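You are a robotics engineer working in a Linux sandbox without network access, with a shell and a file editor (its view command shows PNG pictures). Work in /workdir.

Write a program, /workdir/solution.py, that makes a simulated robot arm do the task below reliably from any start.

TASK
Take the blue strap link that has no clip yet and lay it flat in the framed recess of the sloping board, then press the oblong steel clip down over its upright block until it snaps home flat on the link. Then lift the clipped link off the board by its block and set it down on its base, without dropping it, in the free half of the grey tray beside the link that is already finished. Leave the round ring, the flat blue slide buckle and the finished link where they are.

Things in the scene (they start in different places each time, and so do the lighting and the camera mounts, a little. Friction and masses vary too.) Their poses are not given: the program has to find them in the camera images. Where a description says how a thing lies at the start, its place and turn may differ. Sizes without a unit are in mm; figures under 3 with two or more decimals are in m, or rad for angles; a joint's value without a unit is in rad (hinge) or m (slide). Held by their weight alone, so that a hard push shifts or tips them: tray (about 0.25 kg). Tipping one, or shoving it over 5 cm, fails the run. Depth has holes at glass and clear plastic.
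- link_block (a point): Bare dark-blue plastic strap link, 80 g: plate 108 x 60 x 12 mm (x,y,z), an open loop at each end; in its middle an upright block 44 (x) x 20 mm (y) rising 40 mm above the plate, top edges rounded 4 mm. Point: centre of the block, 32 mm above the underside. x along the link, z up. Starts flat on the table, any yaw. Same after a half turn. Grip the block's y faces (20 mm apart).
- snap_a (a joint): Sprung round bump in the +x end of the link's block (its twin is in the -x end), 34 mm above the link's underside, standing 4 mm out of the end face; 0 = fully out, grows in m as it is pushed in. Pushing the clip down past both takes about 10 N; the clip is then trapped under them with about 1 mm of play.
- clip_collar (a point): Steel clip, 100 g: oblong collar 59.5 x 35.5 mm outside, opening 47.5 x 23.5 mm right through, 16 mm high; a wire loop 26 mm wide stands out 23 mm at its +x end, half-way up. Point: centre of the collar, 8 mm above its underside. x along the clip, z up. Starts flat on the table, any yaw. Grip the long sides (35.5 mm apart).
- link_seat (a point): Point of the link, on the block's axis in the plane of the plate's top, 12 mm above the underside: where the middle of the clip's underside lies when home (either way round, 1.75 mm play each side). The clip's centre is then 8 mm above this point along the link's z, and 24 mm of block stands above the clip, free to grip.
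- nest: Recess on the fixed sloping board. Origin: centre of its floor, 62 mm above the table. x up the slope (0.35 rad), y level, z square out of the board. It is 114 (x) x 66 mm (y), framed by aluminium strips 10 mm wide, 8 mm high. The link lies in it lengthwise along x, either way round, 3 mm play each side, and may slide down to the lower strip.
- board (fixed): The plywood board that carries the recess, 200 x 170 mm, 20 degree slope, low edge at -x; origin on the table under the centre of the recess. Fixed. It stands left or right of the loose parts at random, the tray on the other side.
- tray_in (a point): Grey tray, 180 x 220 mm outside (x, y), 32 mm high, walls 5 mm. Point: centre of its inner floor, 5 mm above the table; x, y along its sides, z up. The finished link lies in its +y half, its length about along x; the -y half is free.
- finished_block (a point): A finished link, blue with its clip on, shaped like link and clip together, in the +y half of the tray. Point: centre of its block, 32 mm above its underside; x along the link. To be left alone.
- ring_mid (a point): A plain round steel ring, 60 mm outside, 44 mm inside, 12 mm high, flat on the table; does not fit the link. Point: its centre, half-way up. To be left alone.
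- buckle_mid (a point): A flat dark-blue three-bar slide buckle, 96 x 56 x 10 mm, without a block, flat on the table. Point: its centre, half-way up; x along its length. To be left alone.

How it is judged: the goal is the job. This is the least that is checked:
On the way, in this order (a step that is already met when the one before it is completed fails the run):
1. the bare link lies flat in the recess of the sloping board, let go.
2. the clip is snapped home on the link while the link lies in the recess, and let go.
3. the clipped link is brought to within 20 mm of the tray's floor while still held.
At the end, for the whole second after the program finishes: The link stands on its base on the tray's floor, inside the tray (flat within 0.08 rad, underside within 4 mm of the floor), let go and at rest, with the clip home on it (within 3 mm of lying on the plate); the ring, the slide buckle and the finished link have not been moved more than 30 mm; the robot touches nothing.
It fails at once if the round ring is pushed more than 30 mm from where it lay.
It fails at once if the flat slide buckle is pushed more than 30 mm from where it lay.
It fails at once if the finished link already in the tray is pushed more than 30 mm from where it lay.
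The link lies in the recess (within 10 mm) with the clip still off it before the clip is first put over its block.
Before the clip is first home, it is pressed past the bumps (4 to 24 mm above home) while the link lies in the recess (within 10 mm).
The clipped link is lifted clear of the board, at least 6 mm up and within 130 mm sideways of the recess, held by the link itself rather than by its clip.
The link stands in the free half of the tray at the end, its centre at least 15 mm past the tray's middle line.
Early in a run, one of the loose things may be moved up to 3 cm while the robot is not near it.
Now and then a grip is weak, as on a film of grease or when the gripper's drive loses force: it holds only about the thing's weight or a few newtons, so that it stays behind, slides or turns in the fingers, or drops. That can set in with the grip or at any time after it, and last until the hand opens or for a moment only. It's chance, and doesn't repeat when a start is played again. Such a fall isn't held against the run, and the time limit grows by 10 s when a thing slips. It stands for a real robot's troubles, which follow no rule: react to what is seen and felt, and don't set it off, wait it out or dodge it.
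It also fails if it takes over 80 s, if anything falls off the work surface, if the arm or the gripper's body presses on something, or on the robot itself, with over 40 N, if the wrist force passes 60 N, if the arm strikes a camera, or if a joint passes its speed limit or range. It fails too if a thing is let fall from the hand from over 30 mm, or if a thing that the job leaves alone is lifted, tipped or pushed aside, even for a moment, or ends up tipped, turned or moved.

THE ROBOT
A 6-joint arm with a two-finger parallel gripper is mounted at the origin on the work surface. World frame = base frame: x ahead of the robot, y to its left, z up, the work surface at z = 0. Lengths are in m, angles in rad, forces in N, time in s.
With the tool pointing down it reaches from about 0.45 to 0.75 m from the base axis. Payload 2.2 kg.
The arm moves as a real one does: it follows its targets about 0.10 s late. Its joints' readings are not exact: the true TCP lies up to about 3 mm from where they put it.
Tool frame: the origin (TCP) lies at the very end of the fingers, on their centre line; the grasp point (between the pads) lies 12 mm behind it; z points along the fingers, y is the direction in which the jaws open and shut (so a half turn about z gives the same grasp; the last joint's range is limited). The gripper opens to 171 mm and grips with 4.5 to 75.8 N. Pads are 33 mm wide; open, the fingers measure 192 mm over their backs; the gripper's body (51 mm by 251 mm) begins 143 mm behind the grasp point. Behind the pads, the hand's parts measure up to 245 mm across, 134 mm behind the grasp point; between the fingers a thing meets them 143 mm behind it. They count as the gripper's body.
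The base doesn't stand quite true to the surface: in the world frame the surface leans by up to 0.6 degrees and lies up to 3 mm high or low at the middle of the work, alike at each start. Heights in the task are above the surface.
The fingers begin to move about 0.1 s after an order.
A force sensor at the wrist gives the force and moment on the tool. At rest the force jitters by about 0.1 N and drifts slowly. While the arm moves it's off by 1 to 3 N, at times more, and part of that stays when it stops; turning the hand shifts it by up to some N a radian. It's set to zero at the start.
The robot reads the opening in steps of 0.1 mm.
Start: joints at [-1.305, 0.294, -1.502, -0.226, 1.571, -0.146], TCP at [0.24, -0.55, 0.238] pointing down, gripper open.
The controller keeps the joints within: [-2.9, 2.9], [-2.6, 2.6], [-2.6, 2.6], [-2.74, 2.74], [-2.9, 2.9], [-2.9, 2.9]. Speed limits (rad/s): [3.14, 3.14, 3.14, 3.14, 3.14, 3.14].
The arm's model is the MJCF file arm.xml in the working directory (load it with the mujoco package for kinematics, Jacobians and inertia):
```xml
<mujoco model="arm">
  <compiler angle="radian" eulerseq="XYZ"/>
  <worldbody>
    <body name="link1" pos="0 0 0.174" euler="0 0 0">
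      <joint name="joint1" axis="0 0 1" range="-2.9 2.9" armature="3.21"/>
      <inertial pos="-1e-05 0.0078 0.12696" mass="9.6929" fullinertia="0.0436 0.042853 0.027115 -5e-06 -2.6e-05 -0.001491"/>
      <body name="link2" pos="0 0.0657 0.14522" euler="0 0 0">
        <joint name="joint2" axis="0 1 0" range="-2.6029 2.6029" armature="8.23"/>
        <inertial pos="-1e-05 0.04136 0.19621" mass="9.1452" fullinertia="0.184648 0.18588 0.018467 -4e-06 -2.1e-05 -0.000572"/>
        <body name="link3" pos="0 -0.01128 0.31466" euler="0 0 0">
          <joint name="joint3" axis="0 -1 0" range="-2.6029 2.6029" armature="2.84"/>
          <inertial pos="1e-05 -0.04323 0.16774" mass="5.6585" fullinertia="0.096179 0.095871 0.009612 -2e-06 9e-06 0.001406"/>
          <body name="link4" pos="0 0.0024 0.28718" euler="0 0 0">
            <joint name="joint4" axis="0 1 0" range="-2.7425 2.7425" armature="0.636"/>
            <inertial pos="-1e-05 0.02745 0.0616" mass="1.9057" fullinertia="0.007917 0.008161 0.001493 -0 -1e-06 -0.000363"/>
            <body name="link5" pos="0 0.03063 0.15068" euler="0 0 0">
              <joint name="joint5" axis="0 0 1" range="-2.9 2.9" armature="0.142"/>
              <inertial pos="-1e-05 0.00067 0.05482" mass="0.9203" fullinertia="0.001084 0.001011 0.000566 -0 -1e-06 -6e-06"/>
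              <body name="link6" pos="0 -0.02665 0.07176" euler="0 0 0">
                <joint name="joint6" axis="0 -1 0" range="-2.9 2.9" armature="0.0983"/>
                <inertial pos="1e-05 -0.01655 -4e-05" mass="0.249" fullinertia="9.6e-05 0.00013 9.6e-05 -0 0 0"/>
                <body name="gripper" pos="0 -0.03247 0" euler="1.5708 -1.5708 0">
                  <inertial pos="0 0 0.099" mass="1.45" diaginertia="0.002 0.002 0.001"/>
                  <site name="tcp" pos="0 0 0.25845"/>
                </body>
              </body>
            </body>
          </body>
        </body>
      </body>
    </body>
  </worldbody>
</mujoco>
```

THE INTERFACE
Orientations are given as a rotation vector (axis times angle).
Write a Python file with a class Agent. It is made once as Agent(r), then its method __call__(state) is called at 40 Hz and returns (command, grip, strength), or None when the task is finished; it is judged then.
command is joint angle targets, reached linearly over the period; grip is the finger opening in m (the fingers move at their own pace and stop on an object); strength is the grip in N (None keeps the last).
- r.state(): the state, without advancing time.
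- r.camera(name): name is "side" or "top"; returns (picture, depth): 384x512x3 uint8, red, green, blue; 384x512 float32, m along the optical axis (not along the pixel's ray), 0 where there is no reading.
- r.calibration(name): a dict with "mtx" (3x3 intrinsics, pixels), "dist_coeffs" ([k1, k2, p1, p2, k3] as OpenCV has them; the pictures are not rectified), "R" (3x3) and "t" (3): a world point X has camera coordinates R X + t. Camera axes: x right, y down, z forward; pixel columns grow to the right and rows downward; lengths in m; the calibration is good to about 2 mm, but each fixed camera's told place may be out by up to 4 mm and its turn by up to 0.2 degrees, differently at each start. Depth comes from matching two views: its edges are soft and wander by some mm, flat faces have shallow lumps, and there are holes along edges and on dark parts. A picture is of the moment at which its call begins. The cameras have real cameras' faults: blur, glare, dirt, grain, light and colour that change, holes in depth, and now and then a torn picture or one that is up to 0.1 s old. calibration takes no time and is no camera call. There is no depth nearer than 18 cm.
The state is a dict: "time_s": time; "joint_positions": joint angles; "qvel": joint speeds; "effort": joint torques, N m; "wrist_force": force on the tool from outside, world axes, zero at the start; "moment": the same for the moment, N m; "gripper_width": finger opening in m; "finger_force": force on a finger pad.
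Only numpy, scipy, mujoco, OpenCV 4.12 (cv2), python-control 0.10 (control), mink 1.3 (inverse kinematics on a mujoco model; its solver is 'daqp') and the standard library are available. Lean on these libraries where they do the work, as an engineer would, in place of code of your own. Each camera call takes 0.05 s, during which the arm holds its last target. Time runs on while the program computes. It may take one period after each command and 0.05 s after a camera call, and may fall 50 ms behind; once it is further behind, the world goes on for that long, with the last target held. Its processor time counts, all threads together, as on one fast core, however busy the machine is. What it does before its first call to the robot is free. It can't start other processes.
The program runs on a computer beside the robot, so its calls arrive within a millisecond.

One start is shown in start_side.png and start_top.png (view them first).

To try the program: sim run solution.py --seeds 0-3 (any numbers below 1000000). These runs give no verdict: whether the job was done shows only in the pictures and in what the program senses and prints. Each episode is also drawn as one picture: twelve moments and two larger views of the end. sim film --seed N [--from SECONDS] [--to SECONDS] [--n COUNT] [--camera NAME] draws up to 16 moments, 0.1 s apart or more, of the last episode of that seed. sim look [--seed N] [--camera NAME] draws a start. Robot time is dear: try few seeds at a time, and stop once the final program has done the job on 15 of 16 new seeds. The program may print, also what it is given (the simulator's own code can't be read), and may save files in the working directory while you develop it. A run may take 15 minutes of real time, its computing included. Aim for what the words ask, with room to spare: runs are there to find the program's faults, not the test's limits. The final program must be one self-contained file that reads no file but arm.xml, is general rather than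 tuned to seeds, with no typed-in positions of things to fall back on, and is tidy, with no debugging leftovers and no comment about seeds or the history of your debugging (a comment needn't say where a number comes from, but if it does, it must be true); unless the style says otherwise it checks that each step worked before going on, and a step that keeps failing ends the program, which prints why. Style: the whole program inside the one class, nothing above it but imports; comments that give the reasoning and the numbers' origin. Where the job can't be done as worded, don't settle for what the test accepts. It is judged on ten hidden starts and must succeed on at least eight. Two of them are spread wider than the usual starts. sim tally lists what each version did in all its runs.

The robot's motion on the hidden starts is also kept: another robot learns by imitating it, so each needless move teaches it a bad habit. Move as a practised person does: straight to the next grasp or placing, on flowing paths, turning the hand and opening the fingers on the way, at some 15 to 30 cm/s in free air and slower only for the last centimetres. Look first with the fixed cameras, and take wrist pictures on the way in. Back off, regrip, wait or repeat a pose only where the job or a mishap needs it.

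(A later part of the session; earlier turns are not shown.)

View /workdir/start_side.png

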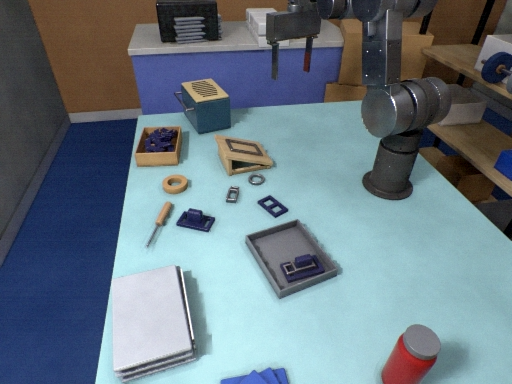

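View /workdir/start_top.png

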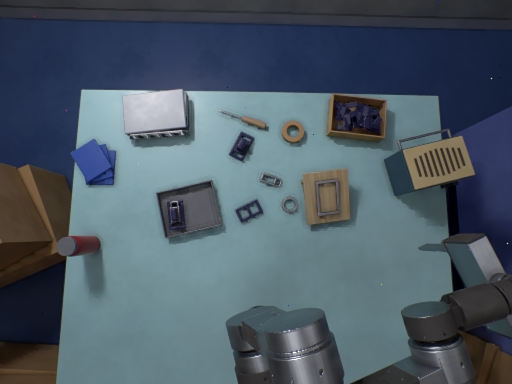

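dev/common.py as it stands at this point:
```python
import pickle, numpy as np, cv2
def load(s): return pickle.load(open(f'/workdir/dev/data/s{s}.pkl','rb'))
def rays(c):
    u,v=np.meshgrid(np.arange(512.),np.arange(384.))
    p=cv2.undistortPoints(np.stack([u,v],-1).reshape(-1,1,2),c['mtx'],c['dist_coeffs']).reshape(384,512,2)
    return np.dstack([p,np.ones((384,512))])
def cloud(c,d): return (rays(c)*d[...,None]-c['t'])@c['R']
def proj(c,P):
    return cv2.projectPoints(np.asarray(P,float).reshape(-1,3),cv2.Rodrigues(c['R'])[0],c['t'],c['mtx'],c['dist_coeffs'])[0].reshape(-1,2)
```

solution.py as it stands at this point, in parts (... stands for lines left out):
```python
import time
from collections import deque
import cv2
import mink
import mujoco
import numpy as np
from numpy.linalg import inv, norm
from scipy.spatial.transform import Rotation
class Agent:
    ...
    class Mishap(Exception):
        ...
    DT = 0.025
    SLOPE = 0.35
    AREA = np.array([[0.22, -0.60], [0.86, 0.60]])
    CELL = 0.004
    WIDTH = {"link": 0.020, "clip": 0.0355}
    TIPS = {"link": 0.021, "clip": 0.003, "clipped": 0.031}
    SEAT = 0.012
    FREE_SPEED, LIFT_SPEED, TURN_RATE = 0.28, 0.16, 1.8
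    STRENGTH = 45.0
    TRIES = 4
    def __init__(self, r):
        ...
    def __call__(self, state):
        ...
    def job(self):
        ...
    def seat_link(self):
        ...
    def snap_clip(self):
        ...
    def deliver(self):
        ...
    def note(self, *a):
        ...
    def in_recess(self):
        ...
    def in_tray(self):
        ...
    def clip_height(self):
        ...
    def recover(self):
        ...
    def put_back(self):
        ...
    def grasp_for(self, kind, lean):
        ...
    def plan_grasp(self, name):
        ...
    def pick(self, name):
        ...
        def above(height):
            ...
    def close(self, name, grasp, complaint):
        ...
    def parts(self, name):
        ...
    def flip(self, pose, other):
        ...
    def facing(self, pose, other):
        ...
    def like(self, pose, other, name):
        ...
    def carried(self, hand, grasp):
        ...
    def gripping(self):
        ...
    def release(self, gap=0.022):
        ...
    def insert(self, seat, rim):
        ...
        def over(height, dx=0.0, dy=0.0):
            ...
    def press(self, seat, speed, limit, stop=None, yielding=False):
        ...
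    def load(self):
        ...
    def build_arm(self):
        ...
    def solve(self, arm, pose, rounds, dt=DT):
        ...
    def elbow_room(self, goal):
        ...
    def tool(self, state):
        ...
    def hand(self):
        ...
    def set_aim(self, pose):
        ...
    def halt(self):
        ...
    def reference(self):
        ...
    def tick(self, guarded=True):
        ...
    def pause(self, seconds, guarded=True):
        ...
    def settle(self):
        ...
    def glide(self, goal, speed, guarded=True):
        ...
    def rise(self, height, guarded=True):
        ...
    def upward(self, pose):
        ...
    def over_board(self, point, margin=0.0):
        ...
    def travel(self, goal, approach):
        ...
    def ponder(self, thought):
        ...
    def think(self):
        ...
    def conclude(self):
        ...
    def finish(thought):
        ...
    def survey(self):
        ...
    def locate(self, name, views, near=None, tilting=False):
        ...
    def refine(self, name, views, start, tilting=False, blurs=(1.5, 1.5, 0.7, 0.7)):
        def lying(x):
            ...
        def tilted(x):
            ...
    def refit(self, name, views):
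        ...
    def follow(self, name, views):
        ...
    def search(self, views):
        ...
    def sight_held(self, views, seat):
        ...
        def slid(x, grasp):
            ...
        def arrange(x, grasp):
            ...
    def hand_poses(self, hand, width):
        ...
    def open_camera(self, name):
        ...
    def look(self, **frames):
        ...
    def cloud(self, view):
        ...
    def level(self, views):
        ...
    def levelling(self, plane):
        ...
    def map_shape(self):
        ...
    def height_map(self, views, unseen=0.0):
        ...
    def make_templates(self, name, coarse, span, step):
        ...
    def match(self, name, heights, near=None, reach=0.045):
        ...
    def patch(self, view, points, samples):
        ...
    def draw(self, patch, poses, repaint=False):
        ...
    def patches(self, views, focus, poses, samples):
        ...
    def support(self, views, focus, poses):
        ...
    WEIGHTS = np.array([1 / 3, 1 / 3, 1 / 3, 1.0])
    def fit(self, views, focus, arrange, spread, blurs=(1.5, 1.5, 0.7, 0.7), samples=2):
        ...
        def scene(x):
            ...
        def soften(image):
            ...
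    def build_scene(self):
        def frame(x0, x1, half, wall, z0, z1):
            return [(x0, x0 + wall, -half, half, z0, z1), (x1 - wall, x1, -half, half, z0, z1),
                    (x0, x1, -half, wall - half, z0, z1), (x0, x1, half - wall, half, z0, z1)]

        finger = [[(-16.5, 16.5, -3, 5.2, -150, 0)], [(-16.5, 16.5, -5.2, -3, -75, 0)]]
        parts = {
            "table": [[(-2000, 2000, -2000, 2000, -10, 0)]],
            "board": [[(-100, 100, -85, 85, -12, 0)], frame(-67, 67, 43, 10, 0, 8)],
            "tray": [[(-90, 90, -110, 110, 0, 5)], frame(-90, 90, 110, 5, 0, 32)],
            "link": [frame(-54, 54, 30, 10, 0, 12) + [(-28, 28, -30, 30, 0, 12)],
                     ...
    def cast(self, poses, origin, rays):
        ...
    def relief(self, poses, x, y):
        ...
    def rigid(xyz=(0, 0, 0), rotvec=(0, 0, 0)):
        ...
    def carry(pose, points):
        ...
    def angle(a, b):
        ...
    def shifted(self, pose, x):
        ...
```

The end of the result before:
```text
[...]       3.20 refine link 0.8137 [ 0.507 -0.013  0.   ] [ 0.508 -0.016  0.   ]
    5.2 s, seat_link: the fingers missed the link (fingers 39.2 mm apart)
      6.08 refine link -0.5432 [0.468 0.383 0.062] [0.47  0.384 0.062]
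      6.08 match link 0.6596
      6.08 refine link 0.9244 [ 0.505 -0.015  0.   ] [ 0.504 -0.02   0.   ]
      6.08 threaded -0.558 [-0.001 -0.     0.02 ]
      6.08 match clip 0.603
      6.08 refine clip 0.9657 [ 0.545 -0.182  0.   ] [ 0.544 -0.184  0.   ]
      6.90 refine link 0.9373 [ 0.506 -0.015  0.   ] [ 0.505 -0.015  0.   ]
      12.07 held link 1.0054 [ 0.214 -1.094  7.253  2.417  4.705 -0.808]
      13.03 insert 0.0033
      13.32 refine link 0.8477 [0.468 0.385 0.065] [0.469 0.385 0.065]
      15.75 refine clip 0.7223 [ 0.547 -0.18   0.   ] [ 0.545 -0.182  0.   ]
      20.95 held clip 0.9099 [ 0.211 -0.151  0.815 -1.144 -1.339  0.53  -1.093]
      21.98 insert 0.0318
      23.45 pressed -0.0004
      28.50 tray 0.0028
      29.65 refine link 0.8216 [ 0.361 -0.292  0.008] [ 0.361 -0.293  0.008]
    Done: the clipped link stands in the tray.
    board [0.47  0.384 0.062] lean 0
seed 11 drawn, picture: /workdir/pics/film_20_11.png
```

```bash
cd /workdir; cat > dev/rp.py <<'E'
import sys; sys.path[:0]=['dev','.']
from common import *
import time, solution, copy
from numpy.linalg import inv
np.set_printoptions(precision=2,suppress=True,linewidth=190)
class A(solution.Agent):
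    quiet=True
    def note(s,*a):
        s.last=a
        if not s.quiet: print('     ',*a)
    def draw(s,p,poses,repaint=False):
        o=super().draw(p,poses,repaint)
        if repaint: p['model']=o; s.shown[id(p['origin'])]=p
        return o
    def fit(s,*a,**k):
        s.shown={}; return (yield from super().fit(*a,**k))
def loadrun(s): return pickle.load(open(f'dev/runs/r{s}.pkl','rb'))
def setup(a,run,i):
    t,names,views,snap=run['looks'][i]; a.cameras=run['cameras']
    for k,v in copy.deepcopy(snap).items(): setattr(a,k,v)
    return [dict(v,camera=a.cameras[n]) for n,v in zip(names,views)]
def pic(a):
    o=[]
    for p in a.shown.values():
        f=lambda x:cv2.resize(np.clip(x,0,255).astype(np.uint8),(230,230),interpolation=cv2.INTER_NEAREST)
        m=(p['seen']-p['model'])*p['use']
        o+=[f(p['seen'][...,2::-1]),f(p['model'][...,2::-1]),f(128+2*m[...,2::-1]),f(128+np.repeat(m[...,3:],3,2)*6000)]
    o+=[o[0]*0]*(8-len(o))
    return np.hstack(o)
E
cat > dev/h.py <<'E'
from rp import *
a=A(None); rows=[]
for s in (3,0,1,4,5,9,11):
    run=loadrun(s); log=run['log']
    for i,l in enumerate(run['looks']):
        if l[3]['held'] and len(l[1])==2:
            out=[]
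            for W,sel in (([1/3]*3+[1],slice(0,2)),([1/3]*3+[1],slice(0,1)),([0]*3+[1],slice(0,1)),([1/3]*3+[0.05],slice(0,1))):
                V=setup(a,run,i); a.WEIGHTS=np.array(W)
                try: a.finish(a.sight_held(V[sel],a.poses['board']))
                except a.Mishap: pass
                out.append(a.last[3])
                if len(out)==1: rows.append(pic(a))
            k=[j for j,x in enumerate(log) if x[0]['time_s']<=l[0]][-1]
            h=lambda T:(inv(a.poses['board'])@a.base@T)[:3,3]*1e3
            print(s,l[3]['held'],'move',h(a.tool(log[k][0]))-h(V[0]['tool']),h(V[1]['tool'])-h(V[0]['tool']))
            for o in out: print('      ',o)
cv2.imwrite('dev/v.png',np.vstack(rows[:8]))
E
export OMP_NUM_THREADS=1 OPENBLAS_NUM_THREADS=1; python dev/h.py
```

View /workdir/dev/v.png

```text
3 link move [ 0.03 -0.44  1.2 ] [ 0.16  0.2  -0.32]
       [1.6  0.96 4.   0.71 2.13 0.48]
       [ 0.92 -2.15  2.63  0.73  1.69  0.73]
       [ 0.73 -2.85  1.75  1.07  0.27  0.51]
       [ 0.41 -1.77  2.47 -0.35  3.07  0.39]
3 clip move [ 0.02 -0.3   1.2 ] [ 0.25  0.05 -0.25]
       [ 0.23 -0.08  0.41 -1.31 -1.87  0.62 -0.95]
       [-0.29  0.01  0.31 -0.45 -1.92  0.28 -1.32]
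       [-0.17  0.06  0.47 -0.21 -1.87  0.16 -1.26]
       [-0.27 -0.   -0.03  0.05 -0.59  0.21 -1.03]
0 link move [-0.17 -0.08  0.65] [0.38 0.3  0.22]
       [ 0.75  2.64  2.95  2.03  1.38 -0.15]
       [ 0.31  1.83  2.06  1.96  1.16 -0.13]
       [ 0.16  1.85  2.23  2.35  1.24 -0.37]
       [0.36 0.64 0.4  0.86 1.03 0.84]
0 clip move [-0.37 -0.21  0.59] [0.52 0.5  0.47]
       [-0.03  0.08 -0.48 -0.59 -1.86  0.33  0.35]
       [-0.43 -0.48 -1.02 -0.51 -1.92  0.36  0.8 ]
       [-0.48 -0.56 -1.02 -0.64 -1.67  0.32  0.78]
       [-0.12 -0.1  -0.4  -0.56 -1.35  0.02  0.53]
1 link move [-1.01  0.51 -0.15] [ 0.96 -0.55  0.69]
       [ 0.74  2.88 -0.37  0.43 -0.19 -0.23]
       [-0.59  0.34 -1.   -1.78  0.87 -0.01]
       [ 0.44  0.54 -1.57 -2.47  0.07 -0.02]
       [-2.01  0.8  -0.95 -1.57  1.2  -0.06]
1 clip move [-0.42  0.2   0.37] [ 0.48 -0.37  0.45]
       [-0.57 -0.18 -0.46 -0.71 -1.18  0.56 -1.67]
       [-0.82  0.01 -0.35  1.05 -1.18  0.76 -2.68]
       [-0.37  0.1  -0.15  0.56 -1.57  0.33 -2.63]
       [-0.8  -0.02 -0.02  0.91 -0.36  0.14 -1.76]
4 link move [-0.41 -0.19  0.47] [0.6  0.54 0.56]
       [-1.63 -0.16  3.28  1.08  1.03 -0.09]
       [-2.21 -0.92  2.19  1.58  0.62 -0.26]
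       [-2.51 -0.93  1.46  2.07 -0.07 -0.35]
       [-1.12 -1.09  1.36 -0.59  1.07 -0.02]
5 link move [ 0.41 -0.54  1.43] [-0.26  0.45 -0.67]
       [0.41 1.45 1.77 0.55 1.23 0.24]
       [ 0.89  1.18  1.4   0.5   0.81 -0.09]
       [ 1.69 -0.72 -1.03 -0.73 -2.29 -0.46]
       [-0.74 -0.82 -0.09  1.45  2.15 -0.07]
5 clip move [ 0.02 -0.12  1.13] [ 0.21  0.03 -0.33]
       [ 0.08  0.04  0.32 -0.09  0.29  0.63  0.91]
       [ 0.61  0.02 -0.4   0.64 -0.98  0.4   0.81]
       [ 0.87  0.01 -0.24  0.37 -1.33  0.35  0.02]
       [ 0.15 -0.02 -0.19  0.53  0.19 -0.03  1.3 ]
9 link move [-0.3   0.03  0.66] [ 0.48 -0.29  0.2 ]
       [ 4.7   2.06 -0.6  -3.19  0.91 -0.14]
       [ 3.69  1.4  -0.57 -3.53  1.17 -0.24]
       [ 4.13  1.56  0.08 -3.4   1.5  -0.39]
       [ 1.46  0.2  -1.52 -2.05  0.84  0.  ]
9 clip move [-0.27  0.14  0.64] [ 0.5  -0.51  0.39]
       [ 0.47 -0.1  -0.16  1.93  0.81  0.25 -1.91]
       [-0.31  0.03 -0.03  1.65  0.56  0.18 -3.88]
       [-0.12  0.03 -0.01  2.3   0.34  0.25 -3.57]
       [-0.25  0.06  0.04 -0.58 -0.04 -0.02 -2.79]
11 link move [-0.33 -0.13  0.45] [0.4  0.4  0.35]
       [ 0.21 -1.09  7.25  2.42  4.7  -0.81]
       [-0.5  -2.28  5.83  2.51  4.45 -0.92]
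       [-0.56 -2.37  5.47  2.35  4.19 -0.99]
       [-0.24 -2.38  4.35  2.75  3.47 -0.76]
11 clip move [-0.23 -0.2   0.44] [0.35 0.4  0.41]
       [ 0.21 -0.15  0.8  -1.14 -1.35  0.53 -1.09]
       [-0.03 -0.35  0.54 -1.13 -1.29  0.5  -1.17]
       [ 0.1  -0.31  0.85 -1.5  -1.06 -0.03 -2.12]
       [-0.28 -0.2   0.3  -0.2  -1.29 -0.32 -0.19]
```

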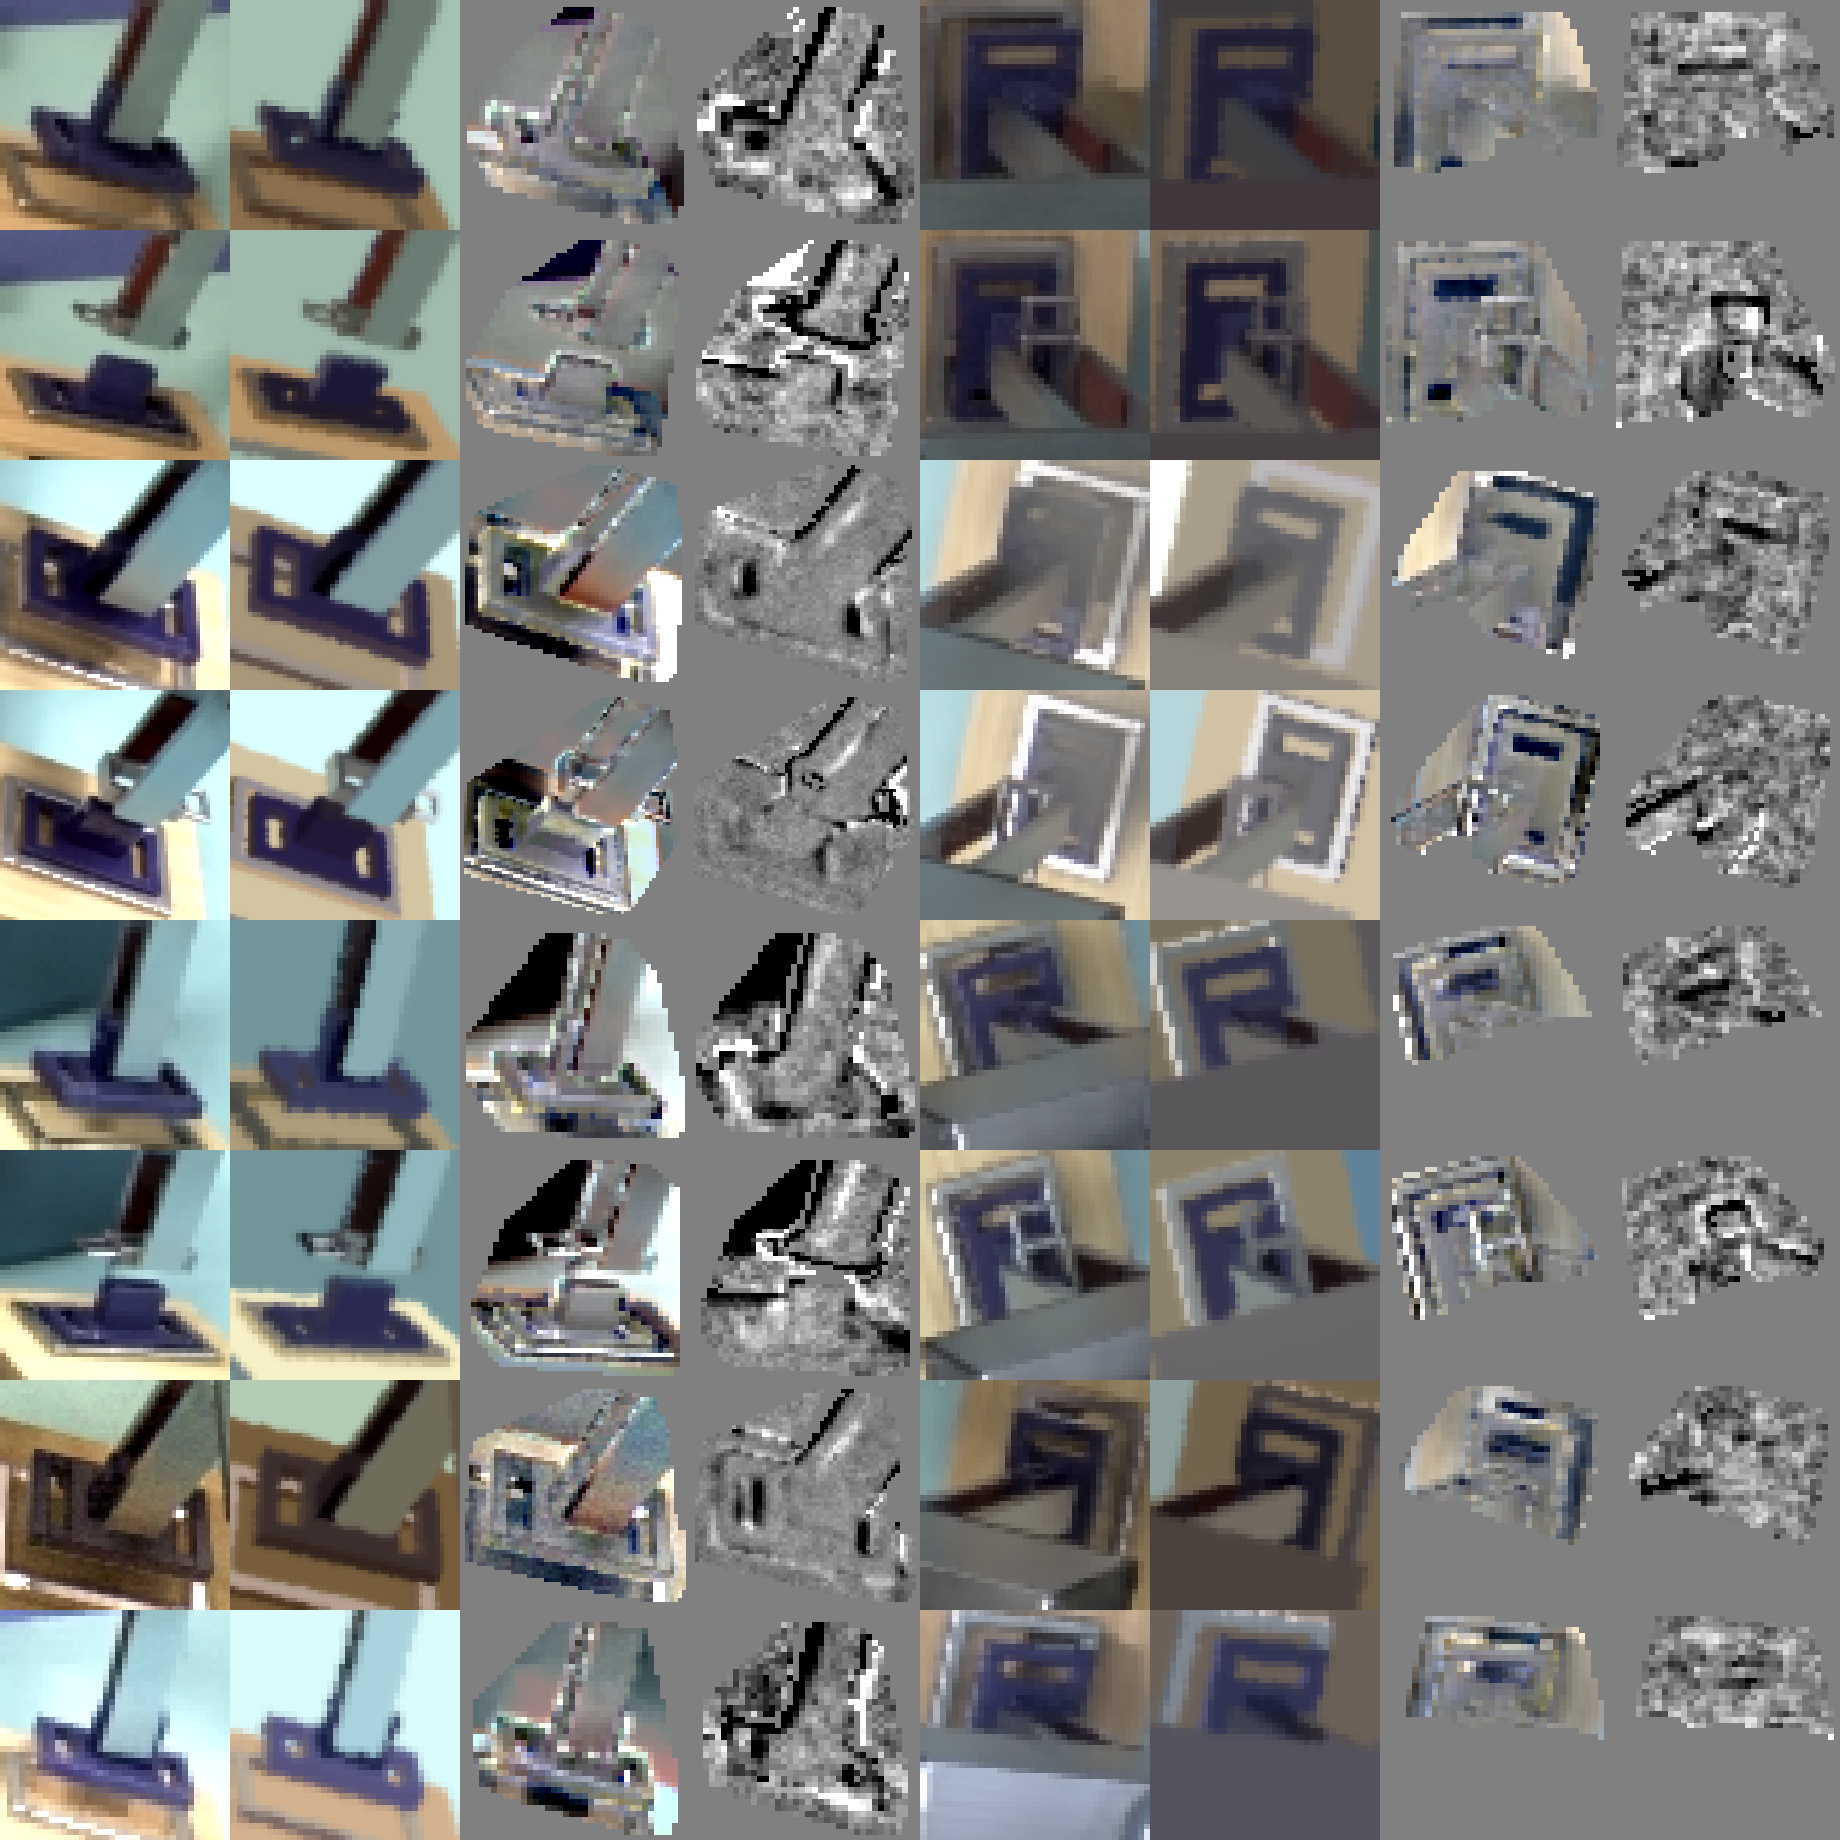

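```bash
cd /workdir; cat > dev/dm.py <<'E'
from rp import *
import itertools
a=A(None); S=[]
for s in (3,0,1,4,5,9,11):
    run=loadrun(s)
    for i,l in enumerate(run['looks']):
        if l[3]['held'] and len(l[1])==2:
            V=setup(a,run,i)
            try: a.finish(a.sight_held(V,a.poses['board']))
            except a.Mishap: continue
            hand=a.base@V[0]['tool']; poses={**a.poses,**a.hand_poses(hand,V[0]['width']),**a.carried(hand,a.grasp)}
            for n,p in zip(l[1],a.patches(V,[a.held,'hand','link'],poses,4)):
                d=a.cast(poses,p['origin'],p['rays'])[1].reshape(p['rays'].shape[:3]).astype(np.float32)
                S.append((n,p['seen'][...,3],p['use'][...,3],d))
import matplotlib; matplotlib.use('Agg'); import matplotlib.pyplot as plt
f,ax=plt.subplots(4,5,figsize=(20,16))
for k,j in enumerate((0,2,4,6)):
    n,seen,use,d=S[j]; lo=d.min()
    ax[k,0].imshow(np.where(seen>0,seen,np.nan),vmin=lo,vmax=lo+.35,cmap='turbo'); ax[k,1].imshow(np.median(d,2),vmin=lo,vmax=lo+.35,cmap='turbo')
    for c,m in enumerate((cv2.GaussianBlur(d.mean(2),(0,0),1),cv2.bilateralFilter(d.mean(2),7,.1,1.),cv2.bilateralFilter(d.mean(2),7,.04,1.))):
        ax[k,2+c].imshow(np.where(use,seen-m,np.nan),vmin=-.04,vmax=.04,cmap='coolwarm')
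plt.tight_layout(); plt.savefig('dev/p.png',dpi=85)
for cam in('side','top'):
  for sc in(.02,.04,.07,.12,.2,10):
    o=[]
    for sg in(.7,.85,1,1.2,1.4):
        r=np.concatenate([(lambda x:x-np.median(x))((seen-cv2.bilateralFilter(d.mean(2),7,sc,sg))[use]) for n,seen,use,d in S if n==cam])
        o.append(np.mean(np.minimum(abs(r),.03))*1e3)
    print(cam,sc,np.array(o))
E
sed -i 's/(-28, 28, -30, 30, 0, 12)/(-31, 31, -30, 30, 0, 12)/' solution.py
export OMP_NUM_THREADS=1 OPENBLAS_NUM_THREADS=1; python dev/dm.py
```

View /workdir/dev/p.png

```text
side 0.02 [5.79 5.75 5.74 5.74 5.76]
side 0.04 [5.47 5.37 5.33 5.33 5.36]
side 0.07 [5.25 5.15 5.12 5.15 5.21]
side 0.12 [5.19 5.11 5.13 5.23 5.37]
side 0.2 [5.25 5.27 5.41 5.7  6.01]
side 10 [5.42 5.6  5.95 6.49 6.93]
top 0.02 [5.73 5.69 5.67 5.67 5.68]
top 0.04 [5.38 5.3  5.28 5.32 5.38]
top 0.07 [5.23 5.2  5.26 5.42 5.6 ]
top 0.12 [5.23 5.27 5.43 5.72 5.99]
top 0.2 [5.25 5.35 5.56 5.91 6.23]
top 10 [5.27 5.4  5.64 6.04 6.4 ]
```

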